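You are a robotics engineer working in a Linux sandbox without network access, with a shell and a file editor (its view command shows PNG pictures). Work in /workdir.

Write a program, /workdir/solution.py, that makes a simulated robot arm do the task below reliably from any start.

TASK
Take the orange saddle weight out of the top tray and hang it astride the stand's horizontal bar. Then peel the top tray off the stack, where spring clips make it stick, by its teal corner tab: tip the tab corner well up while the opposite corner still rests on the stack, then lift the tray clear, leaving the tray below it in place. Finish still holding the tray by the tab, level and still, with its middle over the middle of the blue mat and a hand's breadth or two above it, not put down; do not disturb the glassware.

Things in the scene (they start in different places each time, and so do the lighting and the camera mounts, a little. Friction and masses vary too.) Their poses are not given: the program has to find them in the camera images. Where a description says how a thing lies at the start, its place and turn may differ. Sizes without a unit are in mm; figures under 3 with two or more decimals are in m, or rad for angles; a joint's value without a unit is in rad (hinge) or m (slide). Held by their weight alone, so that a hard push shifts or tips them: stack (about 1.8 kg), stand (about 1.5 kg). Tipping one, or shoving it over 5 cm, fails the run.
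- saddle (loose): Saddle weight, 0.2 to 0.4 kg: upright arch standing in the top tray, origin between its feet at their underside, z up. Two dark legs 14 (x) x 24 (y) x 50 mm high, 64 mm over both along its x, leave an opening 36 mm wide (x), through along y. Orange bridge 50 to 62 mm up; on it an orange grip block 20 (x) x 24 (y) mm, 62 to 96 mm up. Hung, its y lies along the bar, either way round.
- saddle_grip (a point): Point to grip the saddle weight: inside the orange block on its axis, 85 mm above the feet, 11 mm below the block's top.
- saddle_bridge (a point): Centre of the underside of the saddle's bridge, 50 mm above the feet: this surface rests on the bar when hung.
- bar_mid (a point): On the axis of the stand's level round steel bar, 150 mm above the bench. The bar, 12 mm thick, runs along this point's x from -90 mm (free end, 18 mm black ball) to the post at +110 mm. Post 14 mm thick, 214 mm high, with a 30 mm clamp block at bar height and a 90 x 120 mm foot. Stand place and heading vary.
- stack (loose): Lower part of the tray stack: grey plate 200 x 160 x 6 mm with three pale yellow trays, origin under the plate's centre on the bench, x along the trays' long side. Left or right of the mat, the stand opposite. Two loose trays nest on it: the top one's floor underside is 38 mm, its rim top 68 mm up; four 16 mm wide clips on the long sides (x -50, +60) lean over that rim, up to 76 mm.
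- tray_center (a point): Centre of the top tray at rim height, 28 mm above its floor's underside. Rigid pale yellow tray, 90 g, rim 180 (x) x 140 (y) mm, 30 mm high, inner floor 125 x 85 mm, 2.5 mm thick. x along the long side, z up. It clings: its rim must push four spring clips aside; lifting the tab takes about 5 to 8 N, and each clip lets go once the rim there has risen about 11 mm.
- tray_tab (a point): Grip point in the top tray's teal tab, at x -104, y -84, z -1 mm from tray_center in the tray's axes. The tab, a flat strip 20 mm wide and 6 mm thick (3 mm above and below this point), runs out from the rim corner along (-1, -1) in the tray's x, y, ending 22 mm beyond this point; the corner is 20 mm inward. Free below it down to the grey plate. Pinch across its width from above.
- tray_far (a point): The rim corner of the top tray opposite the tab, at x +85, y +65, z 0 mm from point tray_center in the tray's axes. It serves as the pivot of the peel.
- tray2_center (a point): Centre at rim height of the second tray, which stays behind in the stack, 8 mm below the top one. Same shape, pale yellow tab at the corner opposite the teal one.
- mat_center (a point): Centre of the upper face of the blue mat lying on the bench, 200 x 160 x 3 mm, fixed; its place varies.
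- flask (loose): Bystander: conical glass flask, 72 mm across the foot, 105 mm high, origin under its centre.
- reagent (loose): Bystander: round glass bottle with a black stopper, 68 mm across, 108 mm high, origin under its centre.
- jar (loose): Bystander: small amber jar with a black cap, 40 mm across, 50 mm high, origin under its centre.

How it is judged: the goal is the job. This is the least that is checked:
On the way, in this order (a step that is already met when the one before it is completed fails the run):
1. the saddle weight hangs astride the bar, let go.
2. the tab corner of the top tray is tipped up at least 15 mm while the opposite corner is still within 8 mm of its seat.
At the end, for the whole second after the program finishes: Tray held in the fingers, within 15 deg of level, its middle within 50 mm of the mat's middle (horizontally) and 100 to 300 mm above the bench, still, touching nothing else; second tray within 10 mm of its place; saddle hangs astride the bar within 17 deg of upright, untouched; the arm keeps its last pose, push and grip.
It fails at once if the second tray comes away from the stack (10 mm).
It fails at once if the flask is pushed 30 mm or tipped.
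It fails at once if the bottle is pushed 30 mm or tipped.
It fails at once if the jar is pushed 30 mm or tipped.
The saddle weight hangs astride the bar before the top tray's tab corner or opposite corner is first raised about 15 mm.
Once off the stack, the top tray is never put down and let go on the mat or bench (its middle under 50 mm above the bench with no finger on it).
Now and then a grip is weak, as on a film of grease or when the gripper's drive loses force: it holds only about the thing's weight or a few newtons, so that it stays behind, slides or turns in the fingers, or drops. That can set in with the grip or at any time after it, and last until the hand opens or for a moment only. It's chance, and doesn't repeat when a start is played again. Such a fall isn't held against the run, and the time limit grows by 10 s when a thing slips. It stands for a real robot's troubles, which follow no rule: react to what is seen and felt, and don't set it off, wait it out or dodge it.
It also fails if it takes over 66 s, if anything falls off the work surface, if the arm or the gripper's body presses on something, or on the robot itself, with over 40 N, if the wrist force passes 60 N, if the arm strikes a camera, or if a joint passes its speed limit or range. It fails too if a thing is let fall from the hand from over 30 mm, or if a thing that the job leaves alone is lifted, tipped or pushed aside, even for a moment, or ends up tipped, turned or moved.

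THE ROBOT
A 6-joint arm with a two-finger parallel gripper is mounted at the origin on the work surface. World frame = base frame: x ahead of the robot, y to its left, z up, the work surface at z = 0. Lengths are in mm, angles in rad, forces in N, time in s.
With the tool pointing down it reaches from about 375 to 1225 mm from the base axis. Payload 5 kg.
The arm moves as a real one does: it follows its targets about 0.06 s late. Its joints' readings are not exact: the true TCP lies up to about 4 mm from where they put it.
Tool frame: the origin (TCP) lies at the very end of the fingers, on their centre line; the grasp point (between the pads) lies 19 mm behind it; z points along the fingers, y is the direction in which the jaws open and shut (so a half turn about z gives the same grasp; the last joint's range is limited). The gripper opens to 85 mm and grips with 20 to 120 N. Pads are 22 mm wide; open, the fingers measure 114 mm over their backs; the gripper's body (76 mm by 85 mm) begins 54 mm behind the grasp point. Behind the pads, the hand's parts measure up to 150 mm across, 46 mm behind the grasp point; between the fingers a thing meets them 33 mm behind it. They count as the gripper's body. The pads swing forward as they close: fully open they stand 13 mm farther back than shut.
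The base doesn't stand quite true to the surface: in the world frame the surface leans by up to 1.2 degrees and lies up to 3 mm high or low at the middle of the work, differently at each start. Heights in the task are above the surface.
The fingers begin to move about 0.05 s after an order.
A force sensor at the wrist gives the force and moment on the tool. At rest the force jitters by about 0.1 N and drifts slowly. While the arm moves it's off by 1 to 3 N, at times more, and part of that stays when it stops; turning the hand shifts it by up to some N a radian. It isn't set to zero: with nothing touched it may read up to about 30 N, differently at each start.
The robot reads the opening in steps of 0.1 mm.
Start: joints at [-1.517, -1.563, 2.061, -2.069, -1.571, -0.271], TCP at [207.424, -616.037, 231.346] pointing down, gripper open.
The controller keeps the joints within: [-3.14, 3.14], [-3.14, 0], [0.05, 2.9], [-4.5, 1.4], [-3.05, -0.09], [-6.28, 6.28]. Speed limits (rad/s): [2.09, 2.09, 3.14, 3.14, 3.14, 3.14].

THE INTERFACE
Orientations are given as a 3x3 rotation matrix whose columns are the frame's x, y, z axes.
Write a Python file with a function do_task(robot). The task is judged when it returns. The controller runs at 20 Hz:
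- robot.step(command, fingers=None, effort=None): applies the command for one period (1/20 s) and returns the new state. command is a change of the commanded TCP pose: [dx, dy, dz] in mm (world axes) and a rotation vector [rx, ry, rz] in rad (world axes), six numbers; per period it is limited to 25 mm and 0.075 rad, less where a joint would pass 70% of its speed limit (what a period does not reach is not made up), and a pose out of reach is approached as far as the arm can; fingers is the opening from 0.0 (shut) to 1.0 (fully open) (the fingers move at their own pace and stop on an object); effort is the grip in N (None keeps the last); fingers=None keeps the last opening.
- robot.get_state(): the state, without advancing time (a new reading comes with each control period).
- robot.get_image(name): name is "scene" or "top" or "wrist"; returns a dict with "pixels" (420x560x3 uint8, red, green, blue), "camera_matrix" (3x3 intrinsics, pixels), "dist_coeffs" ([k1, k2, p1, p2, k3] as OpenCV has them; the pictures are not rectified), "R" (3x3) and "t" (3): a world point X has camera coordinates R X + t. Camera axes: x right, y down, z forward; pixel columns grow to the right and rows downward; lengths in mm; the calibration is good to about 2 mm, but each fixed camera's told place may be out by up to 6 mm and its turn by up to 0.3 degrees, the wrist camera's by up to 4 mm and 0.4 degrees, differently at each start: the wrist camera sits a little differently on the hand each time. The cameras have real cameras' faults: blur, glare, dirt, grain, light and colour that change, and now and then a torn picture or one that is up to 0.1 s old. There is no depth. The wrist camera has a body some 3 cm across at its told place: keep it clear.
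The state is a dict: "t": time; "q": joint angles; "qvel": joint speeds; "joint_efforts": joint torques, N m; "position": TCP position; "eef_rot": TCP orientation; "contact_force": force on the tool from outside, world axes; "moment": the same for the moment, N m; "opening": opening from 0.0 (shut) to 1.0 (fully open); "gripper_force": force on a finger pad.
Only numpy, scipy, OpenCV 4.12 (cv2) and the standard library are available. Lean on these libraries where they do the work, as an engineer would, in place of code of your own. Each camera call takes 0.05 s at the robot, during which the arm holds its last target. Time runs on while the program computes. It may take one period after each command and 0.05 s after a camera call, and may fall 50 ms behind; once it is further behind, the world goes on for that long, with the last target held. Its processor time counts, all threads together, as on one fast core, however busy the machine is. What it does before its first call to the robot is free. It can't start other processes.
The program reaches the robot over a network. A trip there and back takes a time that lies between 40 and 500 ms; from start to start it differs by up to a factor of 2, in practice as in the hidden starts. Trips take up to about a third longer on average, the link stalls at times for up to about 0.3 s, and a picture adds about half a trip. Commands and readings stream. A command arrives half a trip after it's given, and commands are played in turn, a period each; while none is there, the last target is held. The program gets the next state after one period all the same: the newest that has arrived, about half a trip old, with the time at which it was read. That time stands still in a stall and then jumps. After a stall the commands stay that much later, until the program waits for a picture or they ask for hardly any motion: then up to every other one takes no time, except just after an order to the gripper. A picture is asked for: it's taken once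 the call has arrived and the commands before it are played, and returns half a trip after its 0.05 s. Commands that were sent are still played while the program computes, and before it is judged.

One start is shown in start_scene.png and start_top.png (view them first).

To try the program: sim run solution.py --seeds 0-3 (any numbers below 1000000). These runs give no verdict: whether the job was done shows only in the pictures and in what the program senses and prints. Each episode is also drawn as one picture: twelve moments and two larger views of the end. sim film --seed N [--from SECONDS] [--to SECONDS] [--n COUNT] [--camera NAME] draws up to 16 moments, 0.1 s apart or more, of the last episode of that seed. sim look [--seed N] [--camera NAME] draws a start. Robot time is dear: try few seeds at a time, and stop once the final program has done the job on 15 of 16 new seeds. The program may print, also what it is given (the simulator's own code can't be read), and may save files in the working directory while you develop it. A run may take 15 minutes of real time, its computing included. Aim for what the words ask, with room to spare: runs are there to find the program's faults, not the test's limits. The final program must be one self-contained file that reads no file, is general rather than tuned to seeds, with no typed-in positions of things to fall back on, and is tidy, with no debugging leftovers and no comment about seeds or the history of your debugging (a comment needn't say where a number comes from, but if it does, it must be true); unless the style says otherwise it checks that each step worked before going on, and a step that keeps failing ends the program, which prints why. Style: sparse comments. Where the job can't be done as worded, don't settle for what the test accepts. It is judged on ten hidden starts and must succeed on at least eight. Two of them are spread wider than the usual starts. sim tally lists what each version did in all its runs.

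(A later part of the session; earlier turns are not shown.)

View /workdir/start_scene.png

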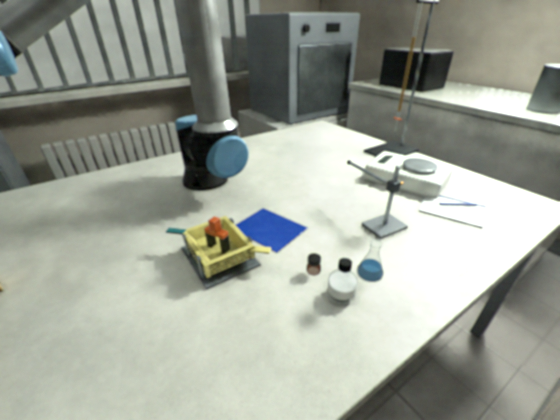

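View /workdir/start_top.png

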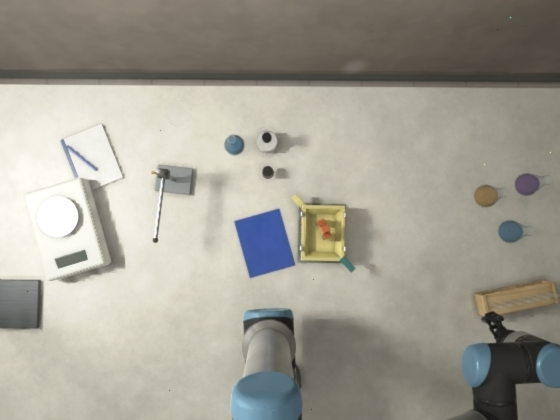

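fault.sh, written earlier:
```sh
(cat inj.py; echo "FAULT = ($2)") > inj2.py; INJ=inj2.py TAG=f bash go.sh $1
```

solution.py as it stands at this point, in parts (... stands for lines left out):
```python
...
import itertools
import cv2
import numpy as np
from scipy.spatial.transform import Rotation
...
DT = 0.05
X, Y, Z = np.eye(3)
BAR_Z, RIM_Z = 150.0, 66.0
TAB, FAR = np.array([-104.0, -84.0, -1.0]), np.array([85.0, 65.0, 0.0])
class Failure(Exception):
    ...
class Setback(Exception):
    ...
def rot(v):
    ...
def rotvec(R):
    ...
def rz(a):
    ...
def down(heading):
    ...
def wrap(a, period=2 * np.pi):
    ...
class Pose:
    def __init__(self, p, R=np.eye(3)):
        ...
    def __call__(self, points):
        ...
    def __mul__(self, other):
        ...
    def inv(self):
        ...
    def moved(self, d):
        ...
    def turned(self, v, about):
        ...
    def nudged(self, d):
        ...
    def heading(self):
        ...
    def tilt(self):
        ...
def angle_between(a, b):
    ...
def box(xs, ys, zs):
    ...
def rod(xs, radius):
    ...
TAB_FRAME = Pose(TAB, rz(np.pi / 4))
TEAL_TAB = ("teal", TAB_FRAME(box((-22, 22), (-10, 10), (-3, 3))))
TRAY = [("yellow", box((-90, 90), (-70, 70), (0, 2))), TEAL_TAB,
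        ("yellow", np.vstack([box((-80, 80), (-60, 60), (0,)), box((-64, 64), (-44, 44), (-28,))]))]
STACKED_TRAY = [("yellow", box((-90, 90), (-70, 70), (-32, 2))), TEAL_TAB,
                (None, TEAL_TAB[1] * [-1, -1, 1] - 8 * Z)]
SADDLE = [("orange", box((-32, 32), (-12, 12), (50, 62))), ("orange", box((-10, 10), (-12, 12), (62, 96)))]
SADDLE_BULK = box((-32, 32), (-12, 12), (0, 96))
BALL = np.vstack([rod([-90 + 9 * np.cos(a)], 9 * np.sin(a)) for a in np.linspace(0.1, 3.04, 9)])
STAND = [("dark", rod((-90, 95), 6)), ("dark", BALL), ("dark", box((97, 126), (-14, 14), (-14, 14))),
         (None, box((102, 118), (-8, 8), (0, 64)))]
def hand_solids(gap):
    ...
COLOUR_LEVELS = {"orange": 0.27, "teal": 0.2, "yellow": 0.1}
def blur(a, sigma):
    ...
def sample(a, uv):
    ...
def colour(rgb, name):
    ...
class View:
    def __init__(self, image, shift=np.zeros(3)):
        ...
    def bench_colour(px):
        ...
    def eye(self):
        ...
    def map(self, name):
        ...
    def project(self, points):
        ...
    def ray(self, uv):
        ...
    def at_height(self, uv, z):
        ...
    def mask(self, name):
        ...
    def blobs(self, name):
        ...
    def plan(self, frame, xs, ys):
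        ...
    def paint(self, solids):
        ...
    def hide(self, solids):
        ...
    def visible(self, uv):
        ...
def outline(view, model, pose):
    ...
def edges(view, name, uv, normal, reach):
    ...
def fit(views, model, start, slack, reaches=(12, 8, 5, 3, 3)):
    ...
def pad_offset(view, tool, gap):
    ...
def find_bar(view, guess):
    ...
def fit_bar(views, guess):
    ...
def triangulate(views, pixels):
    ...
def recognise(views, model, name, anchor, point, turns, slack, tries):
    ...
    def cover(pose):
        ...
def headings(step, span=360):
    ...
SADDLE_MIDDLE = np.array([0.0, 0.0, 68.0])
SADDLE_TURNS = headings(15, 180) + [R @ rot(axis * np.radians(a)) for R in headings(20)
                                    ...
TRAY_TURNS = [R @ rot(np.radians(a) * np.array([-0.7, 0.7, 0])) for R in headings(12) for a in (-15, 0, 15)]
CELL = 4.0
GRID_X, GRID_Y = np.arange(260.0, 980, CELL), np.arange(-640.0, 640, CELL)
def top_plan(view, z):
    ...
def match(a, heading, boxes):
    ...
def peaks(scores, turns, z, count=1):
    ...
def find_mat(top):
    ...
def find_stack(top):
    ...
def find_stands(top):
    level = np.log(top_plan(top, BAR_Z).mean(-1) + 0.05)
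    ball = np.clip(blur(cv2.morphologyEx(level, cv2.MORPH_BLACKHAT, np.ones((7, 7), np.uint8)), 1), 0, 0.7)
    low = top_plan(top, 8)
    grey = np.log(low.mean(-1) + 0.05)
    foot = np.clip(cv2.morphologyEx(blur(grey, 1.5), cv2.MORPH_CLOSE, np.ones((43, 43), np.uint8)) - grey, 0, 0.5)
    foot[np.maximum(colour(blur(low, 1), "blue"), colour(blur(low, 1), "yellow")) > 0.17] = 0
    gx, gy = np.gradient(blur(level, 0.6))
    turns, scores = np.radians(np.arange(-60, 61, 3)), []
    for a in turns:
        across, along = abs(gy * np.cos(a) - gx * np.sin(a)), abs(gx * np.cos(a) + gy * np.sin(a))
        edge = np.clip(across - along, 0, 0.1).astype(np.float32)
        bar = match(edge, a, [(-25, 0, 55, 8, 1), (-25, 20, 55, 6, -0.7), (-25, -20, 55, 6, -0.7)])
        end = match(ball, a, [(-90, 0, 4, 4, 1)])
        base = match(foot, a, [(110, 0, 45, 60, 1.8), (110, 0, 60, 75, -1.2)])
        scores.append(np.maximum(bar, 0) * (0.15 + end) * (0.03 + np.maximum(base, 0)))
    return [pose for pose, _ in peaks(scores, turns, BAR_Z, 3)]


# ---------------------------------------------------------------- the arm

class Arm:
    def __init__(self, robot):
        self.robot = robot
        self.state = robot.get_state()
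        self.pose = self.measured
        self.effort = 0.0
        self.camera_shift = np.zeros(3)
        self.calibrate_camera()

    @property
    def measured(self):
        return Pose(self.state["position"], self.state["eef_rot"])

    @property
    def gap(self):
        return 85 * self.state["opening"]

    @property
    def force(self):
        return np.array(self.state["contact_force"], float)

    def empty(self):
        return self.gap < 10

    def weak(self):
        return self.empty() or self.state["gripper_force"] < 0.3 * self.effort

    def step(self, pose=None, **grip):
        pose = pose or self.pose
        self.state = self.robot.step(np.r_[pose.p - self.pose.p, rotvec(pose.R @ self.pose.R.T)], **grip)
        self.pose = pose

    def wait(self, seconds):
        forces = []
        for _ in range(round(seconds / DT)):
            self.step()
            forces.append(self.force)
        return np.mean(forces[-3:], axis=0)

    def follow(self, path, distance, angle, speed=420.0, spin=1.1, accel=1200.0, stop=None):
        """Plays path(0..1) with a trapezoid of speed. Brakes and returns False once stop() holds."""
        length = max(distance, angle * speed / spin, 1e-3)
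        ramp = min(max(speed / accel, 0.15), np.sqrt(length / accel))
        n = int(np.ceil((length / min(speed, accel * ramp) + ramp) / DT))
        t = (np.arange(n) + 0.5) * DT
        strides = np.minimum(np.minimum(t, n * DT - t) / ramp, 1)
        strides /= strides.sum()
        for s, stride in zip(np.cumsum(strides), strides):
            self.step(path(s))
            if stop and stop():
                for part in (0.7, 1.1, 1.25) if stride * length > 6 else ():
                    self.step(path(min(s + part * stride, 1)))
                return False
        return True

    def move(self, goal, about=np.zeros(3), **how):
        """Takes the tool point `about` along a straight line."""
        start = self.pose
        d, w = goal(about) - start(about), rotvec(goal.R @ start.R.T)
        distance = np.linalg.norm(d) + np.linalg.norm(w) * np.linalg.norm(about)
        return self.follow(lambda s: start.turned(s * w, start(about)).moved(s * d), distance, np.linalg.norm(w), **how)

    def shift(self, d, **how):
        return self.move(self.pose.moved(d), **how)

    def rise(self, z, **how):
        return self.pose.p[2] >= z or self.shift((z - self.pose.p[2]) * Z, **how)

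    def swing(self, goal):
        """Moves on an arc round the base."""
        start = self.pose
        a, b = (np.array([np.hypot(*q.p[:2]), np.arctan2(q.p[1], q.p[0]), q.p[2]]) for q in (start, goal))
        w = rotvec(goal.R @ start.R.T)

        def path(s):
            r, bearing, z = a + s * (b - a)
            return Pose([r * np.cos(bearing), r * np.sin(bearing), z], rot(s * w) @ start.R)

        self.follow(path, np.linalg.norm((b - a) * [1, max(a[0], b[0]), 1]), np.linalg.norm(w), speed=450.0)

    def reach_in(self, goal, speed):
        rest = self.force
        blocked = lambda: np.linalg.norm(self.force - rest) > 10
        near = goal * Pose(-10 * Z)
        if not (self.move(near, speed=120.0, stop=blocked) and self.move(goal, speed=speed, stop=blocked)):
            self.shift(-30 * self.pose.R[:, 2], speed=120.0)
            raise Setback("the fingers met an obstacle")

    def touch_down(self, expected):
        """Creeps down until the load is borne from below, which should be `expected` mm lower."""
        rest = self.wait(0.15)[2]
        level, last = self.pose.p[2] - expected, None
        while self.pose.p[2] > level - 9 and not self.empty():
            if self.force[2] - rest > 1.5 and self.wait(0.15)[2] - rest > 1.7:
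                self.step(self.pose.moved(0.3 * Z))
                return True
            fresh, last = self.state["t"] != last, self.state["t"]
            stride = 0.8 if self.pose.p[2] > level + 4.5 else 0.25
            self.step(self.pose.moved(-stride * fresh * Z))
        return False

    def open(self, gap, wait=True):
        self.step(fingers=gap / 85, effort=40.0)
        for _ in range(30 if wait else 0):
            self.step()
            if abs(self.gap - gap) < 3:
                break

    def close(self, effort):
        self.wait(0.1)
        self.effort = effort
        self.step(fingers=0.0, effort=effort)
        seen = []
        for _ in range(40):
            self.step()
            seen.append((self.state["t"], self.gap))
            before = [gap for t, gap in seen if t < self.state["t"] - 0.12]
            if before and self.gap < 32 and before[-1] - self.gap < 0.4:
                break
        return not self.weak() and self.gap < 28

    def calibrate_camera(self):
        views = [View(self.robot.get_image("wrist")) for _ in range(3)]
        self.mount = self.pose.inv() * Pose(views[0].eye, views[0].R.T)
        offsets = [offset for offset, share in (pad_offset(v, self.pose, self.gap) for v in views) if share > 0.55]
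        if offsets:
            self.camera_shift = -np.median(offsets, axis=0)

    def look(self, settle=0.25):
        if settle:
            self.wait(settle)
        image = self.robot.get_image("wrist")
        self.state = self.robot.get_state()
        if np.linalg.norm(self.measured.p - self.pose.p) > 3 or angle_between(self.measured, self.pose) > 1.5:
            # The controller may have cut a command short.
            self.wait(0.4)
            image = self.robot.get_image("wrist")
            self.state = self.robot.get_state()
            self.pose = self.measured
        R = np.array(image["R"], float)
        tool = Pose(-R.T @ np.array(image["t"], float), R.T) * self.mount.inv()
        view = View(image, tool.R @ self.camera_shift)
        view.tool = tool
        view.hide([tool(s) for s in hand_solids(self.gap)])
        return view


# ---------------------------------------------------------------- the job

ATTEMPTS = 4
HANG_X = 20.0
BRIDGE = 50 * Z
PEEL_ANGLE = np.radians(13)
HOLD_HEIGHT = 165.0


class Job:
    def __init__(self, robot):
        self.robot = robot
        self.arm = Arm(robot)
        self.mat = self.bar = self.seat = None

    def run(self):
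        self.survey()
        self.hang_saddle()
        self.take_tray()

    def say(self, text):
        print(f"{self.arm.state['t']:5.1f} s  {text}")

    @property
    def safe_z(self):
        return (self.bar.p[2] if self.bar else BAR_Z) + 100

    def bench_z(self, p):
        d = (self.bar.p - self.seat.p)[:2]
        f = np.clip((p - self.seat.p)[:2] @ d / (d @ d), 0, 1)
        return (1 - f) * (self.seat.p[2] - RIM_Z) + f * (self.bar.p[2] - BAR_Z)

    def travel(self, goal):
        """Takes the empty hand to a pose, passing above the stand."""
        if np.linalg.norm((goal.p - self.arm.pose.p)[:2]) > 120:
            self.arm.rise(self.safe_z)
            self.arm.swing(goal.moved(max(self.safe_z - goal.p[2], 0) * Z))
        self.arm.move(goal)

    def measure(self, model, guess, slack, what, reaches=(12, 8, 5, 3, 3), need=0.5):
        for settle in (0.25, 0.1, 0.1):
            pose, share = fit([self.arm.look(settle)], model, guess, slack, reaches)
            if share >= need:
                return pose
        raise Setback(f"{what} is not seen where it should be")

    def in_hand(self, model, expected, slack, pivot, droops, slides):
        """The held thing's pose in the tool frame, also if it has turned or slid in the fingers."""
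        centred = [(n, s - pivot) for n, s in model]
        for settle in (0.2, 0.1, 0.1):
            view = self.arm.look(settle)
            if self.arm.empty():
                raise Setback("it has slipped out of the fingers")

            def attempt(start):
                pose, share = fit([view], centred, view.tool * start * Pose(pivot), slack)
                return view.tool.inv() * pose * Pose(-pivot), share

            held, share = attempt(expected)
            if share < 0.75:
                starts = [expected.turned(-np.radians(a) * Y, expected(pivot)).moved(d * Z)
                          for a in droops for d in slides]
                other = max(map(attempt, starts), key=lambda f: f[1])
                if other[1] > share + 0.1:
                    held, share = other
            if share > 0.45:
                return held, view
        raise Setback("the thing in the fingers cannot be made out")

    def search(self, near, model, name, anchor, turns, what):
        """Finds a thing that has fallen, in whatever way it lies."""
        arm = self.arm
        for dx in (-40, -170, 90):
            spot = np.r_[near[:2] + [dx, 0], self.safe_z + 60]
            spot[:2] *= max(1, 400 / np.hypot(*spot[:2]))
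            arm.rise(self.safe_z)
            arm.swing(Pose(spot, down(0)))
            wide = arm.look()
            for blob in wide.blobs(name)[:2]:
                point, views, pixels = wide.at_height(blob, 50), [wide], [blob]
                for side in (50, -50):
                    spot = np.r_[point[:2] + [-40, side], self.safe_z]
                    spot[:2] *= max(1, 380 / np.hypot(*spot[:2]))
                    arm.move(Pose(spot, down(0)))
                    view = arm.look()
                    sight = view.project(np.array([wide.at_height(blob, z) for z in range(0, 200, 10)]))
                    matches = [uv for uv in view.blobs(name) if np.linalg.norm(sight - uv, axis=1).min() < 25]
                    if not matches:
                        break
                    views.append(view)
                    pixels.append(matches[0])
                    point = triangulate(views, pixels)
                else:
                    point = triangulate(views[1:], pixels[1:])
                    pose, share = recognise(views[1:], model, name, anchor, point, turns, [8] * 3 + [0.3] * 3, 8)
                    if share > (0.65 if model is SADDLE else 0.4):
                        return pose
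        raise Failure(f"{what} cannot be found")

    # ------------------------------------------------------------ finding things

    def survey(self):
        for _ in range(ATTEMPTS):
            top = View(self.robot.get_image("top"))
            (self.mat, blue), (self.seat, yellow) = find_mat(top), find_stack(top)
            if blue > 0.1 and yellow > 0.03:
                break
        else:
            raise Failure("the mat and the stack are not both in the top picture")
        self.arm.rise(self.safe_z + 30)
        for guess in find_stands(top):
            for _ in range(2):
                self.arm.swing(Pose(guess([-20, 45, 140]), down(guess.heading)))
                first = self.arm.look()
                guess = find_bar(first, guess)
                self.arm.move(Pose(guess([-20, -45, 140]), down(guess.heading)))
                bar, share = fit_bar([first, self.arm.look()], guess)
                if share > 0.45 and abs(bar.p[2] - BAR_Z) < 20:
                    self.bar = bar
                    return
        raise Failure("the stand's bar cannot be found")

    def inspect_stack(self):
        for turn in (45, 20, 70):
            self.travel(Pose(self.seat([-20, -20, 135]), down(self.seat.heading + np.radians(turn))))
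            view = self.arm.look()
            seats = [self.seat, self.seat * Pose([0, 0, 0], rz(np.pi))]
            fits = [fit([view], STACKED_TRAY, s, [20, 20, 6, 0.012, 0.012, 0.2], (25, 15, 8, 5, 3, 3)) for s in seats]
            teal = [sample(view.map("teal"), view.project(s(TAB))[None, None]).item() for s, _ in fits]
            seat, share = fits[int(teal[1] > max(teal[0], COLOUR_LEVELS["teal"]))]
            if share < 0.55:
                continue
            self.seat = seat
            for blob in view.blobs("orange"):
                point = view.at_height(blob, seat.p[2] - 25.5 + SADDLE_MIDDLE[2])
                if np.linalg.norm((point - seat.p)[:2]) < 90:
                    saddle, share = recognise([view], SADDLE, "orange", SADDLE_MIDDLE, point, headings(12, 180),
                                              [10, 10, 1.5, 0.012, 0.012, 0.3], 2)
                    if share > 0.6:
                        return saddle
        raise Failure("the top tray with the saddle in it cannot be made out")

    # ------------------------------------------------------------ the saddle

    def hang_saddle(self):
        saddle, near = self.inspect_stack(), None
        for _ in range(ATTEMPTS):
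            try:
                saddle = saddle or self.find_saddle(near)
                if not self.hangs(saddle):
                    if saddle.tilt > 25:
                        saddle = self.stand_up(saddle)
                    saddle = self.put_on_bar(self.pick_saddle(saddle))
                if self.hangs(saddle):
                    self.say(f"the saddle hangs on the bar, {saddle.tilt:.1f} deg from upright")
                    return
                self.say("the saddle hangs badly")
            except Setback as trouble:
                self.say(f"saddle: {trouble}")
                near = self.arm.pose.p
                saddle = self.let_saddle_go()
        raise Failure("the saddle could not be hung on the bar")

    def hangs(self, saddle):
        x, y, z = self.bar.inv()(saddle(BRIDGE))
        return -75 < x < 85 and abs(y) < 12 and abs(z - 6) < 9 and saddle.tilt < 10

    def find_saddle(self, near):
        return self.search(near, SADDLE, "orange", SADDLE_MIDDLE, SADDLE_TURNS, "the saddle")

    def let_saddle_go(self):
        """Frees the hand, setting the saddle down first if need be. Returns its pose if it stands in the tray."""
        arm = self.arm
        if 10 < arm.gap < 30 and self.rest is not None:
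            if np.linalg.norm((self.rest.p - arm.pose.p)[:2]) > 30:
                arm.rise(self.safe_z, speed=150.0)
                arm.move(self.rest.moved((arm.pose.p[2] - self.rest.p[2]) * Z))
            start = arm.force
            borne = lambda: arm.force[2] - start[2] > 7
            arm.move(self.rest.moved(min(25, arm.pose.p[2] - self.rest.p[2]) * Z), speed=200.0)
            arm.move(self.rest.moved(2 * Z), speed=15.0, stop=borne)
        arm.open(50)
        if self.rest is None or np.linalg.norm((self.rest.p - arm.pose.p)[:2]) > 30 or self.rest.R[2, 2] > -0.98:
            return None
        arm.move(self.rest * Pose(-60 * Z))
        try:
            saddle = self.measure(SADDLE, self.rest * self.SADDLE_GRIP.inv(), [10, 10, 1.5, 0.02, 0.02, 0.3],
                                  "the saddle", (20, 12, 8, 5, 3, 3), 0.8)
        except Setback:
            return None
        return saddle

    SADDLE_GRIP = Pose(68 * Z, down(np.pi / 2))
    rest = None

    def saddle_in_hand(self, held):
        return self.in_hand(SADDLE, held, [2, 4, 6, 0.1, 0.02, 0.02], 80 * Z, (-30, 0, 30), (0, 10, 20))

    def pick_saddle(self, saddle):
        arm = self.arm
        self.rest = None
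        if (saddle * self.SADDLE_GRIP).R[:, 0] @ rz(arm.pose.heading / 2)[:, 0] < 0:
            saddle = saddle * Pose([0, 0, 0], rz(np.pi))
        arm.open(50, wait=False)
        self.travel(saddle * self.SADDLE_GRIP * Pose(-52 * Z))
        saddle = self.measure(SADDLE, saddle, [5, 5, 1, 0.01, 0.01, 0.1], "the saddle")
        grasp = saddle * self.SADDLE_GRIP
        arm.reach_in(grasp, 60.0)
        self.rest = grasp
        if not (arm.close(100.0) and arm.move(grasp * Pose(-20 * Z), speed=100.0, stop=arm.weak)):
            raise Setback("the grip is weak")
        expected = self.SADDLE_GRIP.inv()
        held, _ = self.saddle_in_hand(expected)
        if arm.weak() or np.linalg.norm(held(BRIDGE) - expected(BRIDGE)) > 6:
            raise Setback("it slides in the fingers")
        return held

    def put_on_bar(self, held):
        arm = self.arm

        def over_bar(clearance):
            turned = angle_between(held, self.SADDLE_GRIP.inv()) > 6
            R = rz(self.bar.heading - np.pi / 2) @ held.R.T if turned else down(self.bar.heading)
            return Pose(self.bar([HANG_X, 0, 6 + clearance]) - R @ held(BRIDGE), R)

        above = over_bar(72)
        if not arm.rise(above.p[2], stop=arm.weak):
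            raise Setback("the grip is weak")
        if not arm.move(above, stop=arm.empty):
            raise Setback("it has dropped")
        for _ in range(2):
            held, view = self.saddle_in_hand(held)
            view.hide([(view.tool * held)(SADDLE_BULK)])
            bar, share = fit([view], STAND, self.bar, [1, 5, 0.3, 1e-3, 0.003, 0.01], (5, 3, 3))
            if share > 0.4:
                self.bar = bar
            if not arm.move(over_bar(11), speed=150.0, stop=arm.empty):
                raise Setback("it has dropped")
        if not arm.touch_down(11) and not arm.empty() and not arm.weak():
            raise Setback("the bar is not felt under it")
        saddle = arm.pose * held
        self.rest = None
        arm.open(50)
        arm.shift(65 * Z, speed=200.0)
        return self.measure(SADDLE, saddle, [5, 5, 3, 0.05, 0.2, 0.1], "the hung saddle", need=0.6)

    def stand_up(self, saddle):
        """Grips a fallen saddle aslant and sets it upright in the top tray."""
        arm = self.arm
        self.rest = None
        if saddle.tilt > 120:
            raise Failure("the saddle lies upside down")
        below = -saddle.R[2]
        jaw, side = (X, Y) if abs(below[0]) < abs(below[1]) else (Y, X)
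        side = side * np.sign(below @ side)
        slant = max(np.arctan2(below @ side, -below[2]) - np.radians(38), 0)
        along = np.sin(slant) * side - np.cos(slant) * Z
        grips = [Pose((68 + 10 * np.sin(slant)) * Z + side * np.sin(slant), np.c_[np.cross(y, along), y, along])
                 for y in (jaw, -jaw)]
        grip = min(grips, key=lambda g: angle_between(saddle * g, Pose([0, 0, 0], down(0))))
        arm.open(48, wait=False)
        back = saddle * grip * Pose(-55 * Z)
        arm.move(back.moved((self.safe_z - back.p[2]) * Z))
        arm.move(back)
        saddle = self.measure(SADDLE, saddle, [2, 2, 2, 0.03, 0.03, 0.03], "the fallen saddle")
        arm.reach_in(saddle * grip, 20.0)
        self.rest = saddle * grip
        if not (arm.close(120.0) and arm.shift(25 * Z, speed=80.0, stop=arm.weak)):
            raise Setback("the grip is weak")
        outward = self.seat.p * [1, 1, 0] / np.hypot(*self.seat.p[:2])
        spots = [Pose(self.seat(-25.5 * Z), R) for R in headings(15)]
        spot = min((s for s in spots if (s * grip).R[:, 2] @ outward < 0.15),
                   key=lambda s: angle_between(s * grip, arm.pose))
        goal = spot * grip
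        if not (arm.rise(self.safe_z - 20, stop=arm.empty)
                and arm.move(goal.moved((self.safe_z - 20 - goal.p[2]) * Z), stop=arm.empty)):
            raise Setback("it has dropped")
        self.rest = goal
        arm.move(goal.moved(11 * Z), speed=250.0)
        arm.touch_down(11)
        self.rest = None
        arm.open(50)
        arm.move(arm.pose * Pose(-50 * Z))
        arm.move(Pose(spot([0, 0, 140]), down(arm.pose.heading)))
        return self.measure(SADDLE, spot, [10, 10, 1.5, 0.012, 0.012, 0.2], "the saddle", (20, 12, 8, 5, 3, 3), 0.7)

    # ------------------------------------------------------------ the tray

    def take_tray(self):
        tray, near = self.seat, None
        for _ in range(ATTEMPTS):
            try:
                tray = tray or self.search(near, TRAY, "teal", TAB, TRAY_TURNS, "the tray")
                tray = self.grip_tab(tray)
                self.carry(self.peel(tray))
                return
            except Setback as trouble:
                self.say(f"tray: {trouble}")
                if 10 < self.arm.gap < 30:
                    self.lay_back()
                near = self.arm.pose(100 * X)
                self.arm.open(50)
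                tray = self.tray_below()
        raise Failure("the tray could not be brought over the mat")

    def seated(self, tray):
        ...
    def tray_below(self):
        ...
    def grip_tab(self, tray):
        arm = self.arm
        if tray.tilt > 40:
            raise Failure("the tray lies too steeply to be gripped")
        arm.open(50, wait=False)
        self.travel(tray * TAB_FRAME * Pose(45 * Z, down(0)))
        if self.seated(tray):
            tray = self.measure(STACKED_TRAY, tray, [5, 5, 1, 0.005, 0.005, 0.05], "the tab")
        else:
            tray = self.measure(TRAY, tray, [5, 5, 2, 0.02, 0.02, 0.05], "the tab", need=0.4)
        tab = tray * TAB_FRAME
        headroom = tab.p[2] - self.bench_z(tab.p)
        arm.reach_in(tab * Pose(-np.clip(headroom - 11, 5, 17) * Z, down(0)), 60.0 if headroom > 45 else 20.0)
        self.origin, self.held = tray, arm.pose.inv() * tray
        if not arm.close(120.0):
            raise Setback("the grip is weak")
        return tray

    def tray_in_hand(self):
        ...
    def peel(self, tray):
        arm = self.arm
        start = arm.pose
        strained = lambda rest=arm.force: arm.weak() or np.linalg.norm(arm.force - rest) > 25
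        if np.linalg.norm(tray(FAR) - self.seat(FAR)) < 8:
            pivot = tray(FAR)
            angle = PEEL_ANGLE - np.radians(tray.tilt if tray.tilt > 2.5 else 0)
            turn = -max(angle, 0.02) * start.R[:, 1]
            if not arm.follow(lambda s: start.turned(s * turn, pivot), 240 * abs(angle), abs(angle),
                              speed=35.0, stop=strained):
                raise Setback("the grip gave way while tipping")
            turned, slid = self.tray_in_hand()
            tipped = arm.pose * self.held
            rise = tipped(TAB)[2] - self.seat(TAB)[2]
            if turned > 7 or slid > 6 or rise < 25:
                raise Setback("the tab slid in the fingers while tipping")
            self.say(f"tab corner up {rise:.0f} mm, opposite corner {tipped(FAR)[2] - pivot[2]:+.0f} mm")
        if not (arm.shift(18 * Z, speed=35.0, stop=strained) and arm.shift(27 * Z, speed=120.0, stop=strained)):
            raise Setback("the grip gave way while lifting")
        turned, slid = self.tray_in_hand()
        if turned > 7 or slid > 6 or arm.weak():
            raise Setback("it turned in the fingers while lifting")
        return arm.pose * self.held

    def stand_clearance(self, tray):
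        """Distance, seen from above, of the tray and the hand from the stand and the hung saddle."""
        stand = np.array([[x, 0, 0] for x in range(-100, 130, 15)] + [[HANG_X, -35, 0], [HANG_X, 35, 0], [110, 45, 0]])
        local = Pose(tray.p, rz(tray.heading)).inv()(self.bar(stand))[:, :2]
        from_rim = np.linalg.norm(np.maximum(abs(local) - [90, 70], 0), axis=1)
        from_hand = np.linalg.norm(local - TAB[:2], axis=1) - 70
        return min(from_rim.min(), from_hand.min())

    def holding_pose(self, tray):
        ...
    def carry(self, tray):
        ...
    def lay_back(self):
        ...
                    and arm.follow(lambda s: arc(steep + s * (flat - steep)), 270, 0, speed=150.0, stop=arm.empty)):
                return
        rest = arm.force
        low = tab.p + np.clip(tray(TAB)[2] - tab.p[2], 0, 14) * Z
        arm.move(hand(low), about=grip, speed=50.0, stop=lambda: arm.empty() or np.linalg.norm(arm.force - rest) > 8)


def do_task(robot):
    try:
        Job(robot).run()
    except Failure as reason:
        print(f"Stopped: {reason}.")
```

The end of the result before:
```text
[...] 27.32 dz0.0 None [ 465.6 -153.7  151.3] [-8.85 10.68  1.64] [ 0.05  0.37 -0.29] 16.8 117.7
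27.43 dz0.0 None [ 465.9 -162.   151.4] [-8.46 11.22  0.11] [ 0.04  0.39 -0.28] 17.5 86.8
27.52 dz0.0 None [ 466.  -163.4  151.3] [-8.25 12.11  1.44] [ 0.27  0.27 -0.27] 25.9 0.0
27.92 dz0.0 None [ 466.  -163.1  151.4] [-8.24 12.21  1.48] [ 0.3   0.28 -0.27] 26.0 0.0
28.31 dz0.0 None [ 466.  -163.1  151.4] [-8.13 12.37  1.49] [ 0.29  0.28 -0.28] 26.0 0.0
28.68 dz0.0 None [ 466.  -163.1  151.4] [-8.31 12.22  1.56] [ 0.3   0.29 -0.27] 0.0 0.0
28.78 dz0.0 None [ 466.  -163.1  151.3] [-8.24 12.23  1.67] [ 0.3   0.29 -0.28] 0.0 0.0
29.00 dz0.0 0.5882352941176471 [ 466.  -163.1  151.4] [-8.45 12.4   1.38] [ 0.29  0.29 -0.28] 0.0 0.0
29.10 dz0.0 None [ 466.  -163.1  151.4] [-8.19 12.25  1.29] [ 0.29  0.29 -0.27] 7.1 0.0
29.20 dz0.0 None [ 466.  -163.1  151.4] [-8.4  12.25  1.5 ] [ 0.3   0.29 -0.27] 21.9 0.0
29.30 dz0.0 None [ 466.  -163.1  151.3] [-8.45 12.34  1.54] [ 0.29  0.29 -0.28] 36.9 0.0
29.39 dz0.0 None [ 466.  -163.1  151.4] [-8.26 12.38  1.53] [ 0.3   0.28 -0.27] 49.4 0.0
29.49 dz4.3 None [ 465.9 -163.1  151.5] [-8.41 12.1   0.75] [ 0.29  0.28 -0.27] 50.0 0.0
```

```bash
cd /workdir; python3 - <<'E'
s=open('task.py').read()
def rep(a,b):
    global s
    assert s.count(a)==1,(a,s.count(a))
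    s=s.replace(a,b)
def block(a,b,new):
    global s
    i=s.index(a);j=s.index(b,i+1);s=s[:i]+new+s[j:]
rep("< 0.3 * self.effort","< 0.5 * self.effort")
rep("def touch_down(self, expected):","def touch_down(self, expected, beyond=9):")
rep("level - 9 and","level - beyond and")
rep("level + 4.5 else 0.25","level + 4 else 0.2")
rep('''    def move(self, goal, about=np.zeros(3), **how):
        """Takes the tool point `about` along a straight line."""''','''    def move(self, goal, about=np.zeros(3), bow=np.zeros(3), **how):
        """Takes the tool point `about` along a line whose middle is displaced by `bow`."""''')
rep('''np.linalg.norm(d) + np.linalg.norm(w) * np.linalg.norm(about)
        return self.follow(lambda s: start.turned(s * w, start(about)).moved(s * d), distance, np.linalg.norm(w), **how)''','''np.linalg.norm(d + 2 * bow) + np.linalg.norm(w) * np.linalg.norm(about)
        return self.follow(lambda s: start.turned(s * w, start(about)).moved(s * d + 4 * s * (1 - s) * bow),
                           distance, np.linalg.norm(w), **how)''')
rep("HANG_X = 20.0","HANG_X = 25.0")
rep("BRIDGE = 50 * Z\n","BRIDGE = 50 * Z\nSADDLE_GRIP = Pose(68 * Z, down(np.pi / 2))\n")
rep("self.mat = self.bar = self.seat = None\n","""self.mat = self.bar = None
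        self.seat = None  # the top tray as it lies on the stack
        self.held = None  # the gripped thing, in the tool frame
        self.rest = None  # where the gripped saddle can be set down
""")
rep('''    SADDLE_GRIP = Pose(68 * Z, down(np.pi / 2))
    rest = None

''','')
s=s.replace("self.SADDLE_GRIP","SADDLE_GRIP")
rep("self.origin, self.held = tray, arm.pose.inv() * tray","self.held = arm.pose.inv() * tray")
rep("saddle = self.put_on_bar(self.pick_saddle(saddle))","self.pick_saddle(saddle)\n                    saddle = self.put_on_bar()")
rep('''                near = self.arm.pose.p
                saddle = self.let_saddle_go()''','''                near = self.arm.pose.p
                saddle = self.set_saddle_down()''')
block("    def let_saddle_go","    # ------------------------------------------------------------ the tray",'''    def saddle_in_hand(self):
        self.held, view = self.in_hand(SADDLE, self.held, [2, 4, 6, 0.1, 0.02, 0.02], 80 * Z, (-30, 0, 30), (0, 10, 20))
        return view

    def set_saddle_down(self):
        """Frees the hand, lowering the saddle to its resting place first. Returns its pose if it is seen there."""
        arm, rest = self.arm, self.rest
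        if rest and 10 < arm.gap < 30:
            doubt = 0
            try:
                self.saddle_in_hand()
            except Setback:
                doubt = 20
            goal = rest * self.held.inv()
            if np.linalg.norm((goal.p - arm.pose.p)[:2]) > 50:
                arm.rise(self.safe_z, speed=150.0, stop=arm.empty)
                arm.move(goal.moved((arm.pose.p[2] - goal.p[2]) * Z), stop=arm.empty)
            height = min(8 + doubt, arm.pose.p[2] - goal.p[2])
            if height > 1 and not arm.empty():
                arm.move(goal.moved(height * Z), speed=200.0, stop=arm.empty)
                arm.touch_down(height - doubt, 4 + doubt)
        arm.open(50)
        self.rest = None
        if not rest or rest.tilt > 10 or np.linalg.norm((rest.p - arm.pose.p)[:2]) > 40:
            return None
        arm.move(arm.pose * Pose(-50 * Z))
        try:
            return self.measure(SADDLE, rest, [10, 10, 1.5, 0.02, 0.02, 0.3], "the saddle", (20, 12, 8, 5, 3, 3), 0.8)
        except Setback:
            return None

    def pick_saddle(self, saddle):
        arm = self.arm
        if (saddle * SADDLE_GRIP).R[:, 0] @ rz(arm.pose.heading / 2)[:, 0] < 0:
            saddle = saddle * Pose([0, 0, 0], rz(np.pi))
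        arm.open(50, wait=False)
        self.travel(saddle * SADDLE_GRIP * Pose(-52 * Z))
        saddle = self.measure(SADDLE, saddle, [5, 5, 1, 0.01, 0.01, 0.1], "the saddle")
        arm.reach_in(saddle * SADDLE_GRIP, 60.0)
        self.rest, self.held = saddle, SADDLE_GRIP.inv()
        if not (arm.close(100.0) and arm.move(arm.pose * Pose(-20 * Z), speed=100.0, stop=arm.weak)):
            raise Setback("the grip is weak")
        self.saddle_in_hand()
        if arm.weak() or np.linalg.norm((SADDLE_GRIP * self.held)(BRIDGE) - BRIDGE) > 6:
            raise Setback("it slides in the fingers")

    def over_bar(self, clearance):
        R = down(self.bar.heading)
        if angle_between(self.held, SADDLE_GRIP.inv()) > 6:
            R = rz(self.bar.heading - np.pi / 2) @ self.held.R.T
        return Pose(self.bar([HANG_X, 0, 6 + clearance]) - R @ self.held(BRIDGE), R)

    def put_on_bar(self):
        arm = self.arm
        above = self.over_bar(72)
        if not arm.rise(above.p[2], stop=arm.weak):
            raise Setback("the grip is weak")
        # The glassware stands beyond the mat, so the way bends towards the base.
        middle = (arm.pose.p + above.p) / 2
        bend = np.clip(middle[0] - max(self.mat.p[0] - 50, 430), 0, 0.25 * np.linalg.norm(above.p - arm.pose.p))
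        if not arm.move(above, bow=-bend * X, stop=arm.empty):
            raise Setback("it has dropped")
        for _ in range(2):
            view = self.saddle_in_hand()
            view.hide([(view.tool * self.held)(SADDLE_BULK)])
            bar, share = fit([view], STAND, self.bar, [1, 5, 0.3, 1e-3, 0.003, 0.01], (5, 3, 3))
            if share > 0.4:
                self.bar = bar
            if not arm.move(self.over_bar(11), speed=150.0, stop=arm.empty):
                raise Setback("it has dropped")
        if not arm.touch_down(11) and not arm.weak():
            raise Setback("the bar is not felt under it")
        saddle, self.rest = arm.pose * self.held, None
        arm.open(50)
        arm.shift(65 * Z, speed=200.0)
        return self.measure(SADDLE, saddle, [5, 5, 3, 0.05, 0.2, 0.1], "the hung saddle", need=0.6)

    def stand_up(self, saddle):
        """Grips a fallen saddle aslant and sets it upright in the top tray."""
        arm = self.arm
        if saddle.tilt > 120:
            raise Failure("the saddle lies upside down")
        below = -saddle.R[2]
        flat = abs(below[0]) < abs(below[1])
        jaw, side = (X, Y * np.sign(below[1])) if flat else (Y, X * np.sign(below[0]))
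        slant = max(np.arctan2(below @ side, -below[2]) - np.radians(38), 0)
        along = np.sin(slant) * side - np.cos(slant) * Z
        tip = 68 * Z + np.sin(slant) * (8 * Z + 2 * side if flat else 12 * side - 4 * Z)
        grip = min((Pose(tip, np.c_[np.cross(y, along), y, along]) for y in (jaw, -jaw)),
                   key=lambda g: angle_between(saddle * g, Pose([0, 0, 0], down(0))))
        arm.open(50, wait=False)
        back = saddle * grip * Pose(-55 * Z)
        arm.rise(self.safe_z)
        arm.move(back.moved((self.safe_z - back.p[2]) * Z))
        arm.move(back)
        saddle = self.measure(SADDLE, saddle, [2, 2, 2, 0.03, 0.03, 0.03], "the fallen saddle")
        arm.reach_in(saddle * grip, 20.0)
        self.rest, self.held = saddle, grip.inv()
        if not (arm.close(120.0) and arm.shift(25 * Z, speed=80.0, stop=arm.weak)):
            raise Setback("the grip is weak")
        outward = self.seat.p * [1, 1, 0] / np.hypot(*self.seat.p[:2])
        spots = [Pose(self.seat(-25.5 * Z), R) for R in headings(15)]
        self.rest = min((s for s in spots if (s * grip).R[:, 2] @ outward < 0.15),
                        key=lambda s: angle_between(s * grip, arm.pose))
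        goal = self.rest * grip
        if not (arm.rise(self.safe_z, stop=arm.empty)
                and arm.move(goal.moved((self.safe_z - goal.p[2]) * Z), stop=arm.empty)):
            raise Setback("it has dropped")
        saddle = self.set_saddle_down()
        if not saddle:
            raise Setback("it does not stand in the tray")
        return saddle

''')
block("    def stand_clearance","\n\ndef do_task",'''    def clear_height(self, tray):
        """The least height at which a level tray at this place, and the hand, stay well clear of the stand."""
        tops = np.array([[x, 0, 9] for x in range(-100, 100, 14)] + [[HANG_X, y, 53] for y in (-32, 0, 32)]
                        + [[110, 0, 64], [110, 45, 15]], float)
        local = Pose(tray.p, rz(tray.heading)).inv()(self.bar(tops))[:, :2]
        under_tray = np.linalg.norm(np.maximum(abs(local) - [90, 70], 0), axis=1) < 25
        under_hand = np.linalg.norm(local - TAB[:2], axis=1) < 95
        heights = self.bar.p[2] + tops[under_tray | under_hand, 2] + 28 + 20
        return max([self.bench_z(self.mat.p) + HOLD_HEIGHT, *heights])

    def holding_pose(self, tray):
        """Level over the mat, turned so as to stay within reach and clear of the stand."""
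        def cost(goal):
            tool = goal * self.held.inv()
            cramped = max(390 - min(np.hypot(*tool.p[:2]), np.hypot(*tool(-280 * Z)[:2])), 0)
            return goal.p[2] + 25 * abs(wrap(goal.heading - tray.heading)) + 5 * cramped

        goals = [Pose(self.mat.p * [1, 1, 0], rz(tray.heading + a)) for a in np.radians(range(-100, 101, 10))]
        return min((g.moved(self.clear_height(g) * Z) for g in goals), key=cost)

    def carry(self):
        arm = self.arm
        for _ in range(ATTEMPTS):
            tray = arm.pose * self.held
            goal = self.holding_pose(tray)
            turn = wrap(goal.heading - tray.heading)
            z = max(self.clear_height(Pose(tray.p + s * (goal.p - tray.p), rz(tray.heading + s * turn)))
                    for s in np.linspace(0, 1, 10))
            level = Pose([*tray.p[:2], z], goal.R if tray.tilt > 20 else rz(tray.heading))
            for pose in (level, Pose([*goal.p[:2], z], goal.R), goal):
                if not arm.move(pose * self.held.inv(), about=self.held.p, speed=330.0, spin=0.8, accel=900.0,
                                stop=arm.weak):
                    break
            self.tray_in_hand()
            tray = arm.pose * self.held
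            if arm.weak():
                raise Setback("the grip gave way while carrying")
            if tray.tilt < 6 and np.linalg.norm(tray.p - goal.p) < 15:
                self.say(f"holding the tray {tray.p[2] - self.bench_z(tray.p):.0f} mm above the mat, "
                         f"{tray.tilt:.1f} deg from level")
                return
            if self.held.R[2, 2] > -np.cos(np.radians(60)):
                break
            self.say(f"the tray has drooped {tray.tilt:.0f} deg; levelling it")
        raise Setback("it keeps turning in the fingers")

    def lay_back(self):
        """Returns a badly held tray to the stack, for it must not be let go anywhere else."""
        arm, seat = self.arm, self.seat
        try:
            self.tray_in_hand()
        except Setback:
            if arm.empty():
                return
        tray = arm.pose * self.held
        reach = seat(FAR) - seat(TAB)
        axis = np.cross(reach, Z) / np.linalg.norm(reach)
        rest = arm.force
        stop = lambda: arm.empty() or np.linalg.norm(arm.force - rest) > 10
        far, tab = tray(FAR) - seat(FAR), tray(TAB) - seat(TAB)
        if np.linalg.norm(far[:2]) < 45 and far[2] > -25:
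            goal = seat.turned(np.clip(tab[2], 0, 14) / 240 * axis, seat(FAR)).moved(np.clip(far[2], 0, 9) * Z)
            arm.move(goal * self.held.inv(), about=self.held(TAB), speed=50.0, stop=stop)
            return
        # It dangles: its far corner is stood in the tray below and the tab is lowered on an arc about it.
        upright = down((seat * TAB_FRAME).heading)
        pivot = seat(FAR) - 0.05 * reach - upright @ self.held(TAB)
        steep, flat = np.radians(72), np.radians(5)
        arc = lambda a: Pose(pivot - rot(a * axis) @ reach, upright)
        top = arc(steep).moved(50 * Z)
        if arm.rise(top.p[2], speed=150.0, accel=400.0, stop=stop) and arm.move(top, speed=250.0, accel=500.0, stop=stop):
            if arm.move(arc(steep), speed=100.0, stop=stop):
                arm.follow(lambda s: arc(steep + s * (flat - steep)), 280, 0, speed=150.0, stop=stop)
''')
rep('''                tray = self.grip_tab(tray)
                self.carry(self.peel(tray))''','''                self.peel(self.grip_tab(tray))
                self.carry()''')
rep('''            raise Setback("it turned in the fingers while lifting")
        return arm.pose * self.held
''','''            raise Setback("it turned in the fingers while lifting")
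''')
rep('''        self.travel(saddle * SADDLE_GRIP * Pose(-52 * Z))''','''        self.travel(saddle * SADDLE_GRIP * Pose(-52 * Z))''')
open('task.py','w').write(s)
E
bash fault.sh 3 "2,100,20.6,4"; cp d/log_3f.pkl d/log_3g.pkl; sim film --seed 3 --from 25 --to 40 --n 16;  bash fault.sh 7 "2,100,19.75,9999";sim film --seed 7 --from 26 --to 46 --n 16
```

```text
seed 3: ran (41.79 s, 1.07 s of it while the program computed)
  peaks (forces smoothed over 0.04 s; joint_speed as a share of its limit): {'wrist_N': 7.18, 'joint_speed': 0.51}
  printed:
     19.9 s  the saddle hangs on the bar, 2.2 deg from upright
     26.4 s  tab corner up 52 mm, opposite corner +2 mm
    INJECT 29.0167 [ 447.98371135 -204.44711777  147.50100647]
     29.6 s  tray: it has slipped out of the fingers
     40.3 s  holding the tray 166 mm above the mat, 0.2 deg from level
seed 3 drawn, picture: /workdir/pics/film_17_3.png
1 run
picture: /workdir/pics/part_2_3.png
seed 7: stopped at 30.56 s: the force at the wrist passed 60 N (30.56 s, 0.79 s of it while the program computed)
  peaks (forces smoothed over 0.04 s; joint_speed as a share of its limit): {'wrist_N': 96.22, 'joint_speed': 0.49}
  printed:
     19.2 s  the saddle hangs on the bar, 2.1 deg from upright
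     26.0 s  tab corner up 51 mm, opposite corner +2 mm
    INJECT 28.5833 [ 442.81805811 -123.09877951  153.45086875]
     29.2 s  tray: the grip gave way while carrying
seed 7 drawn, picture: /workdir/pics/film_18_7.png
1 run
picture: /workdir/pics/part_3_7.png
mv: cannot stat 'd/last_pics.pkl': No such file or directory
mv: cannot stat 'd/last_log.pkl': No such file or directory
```

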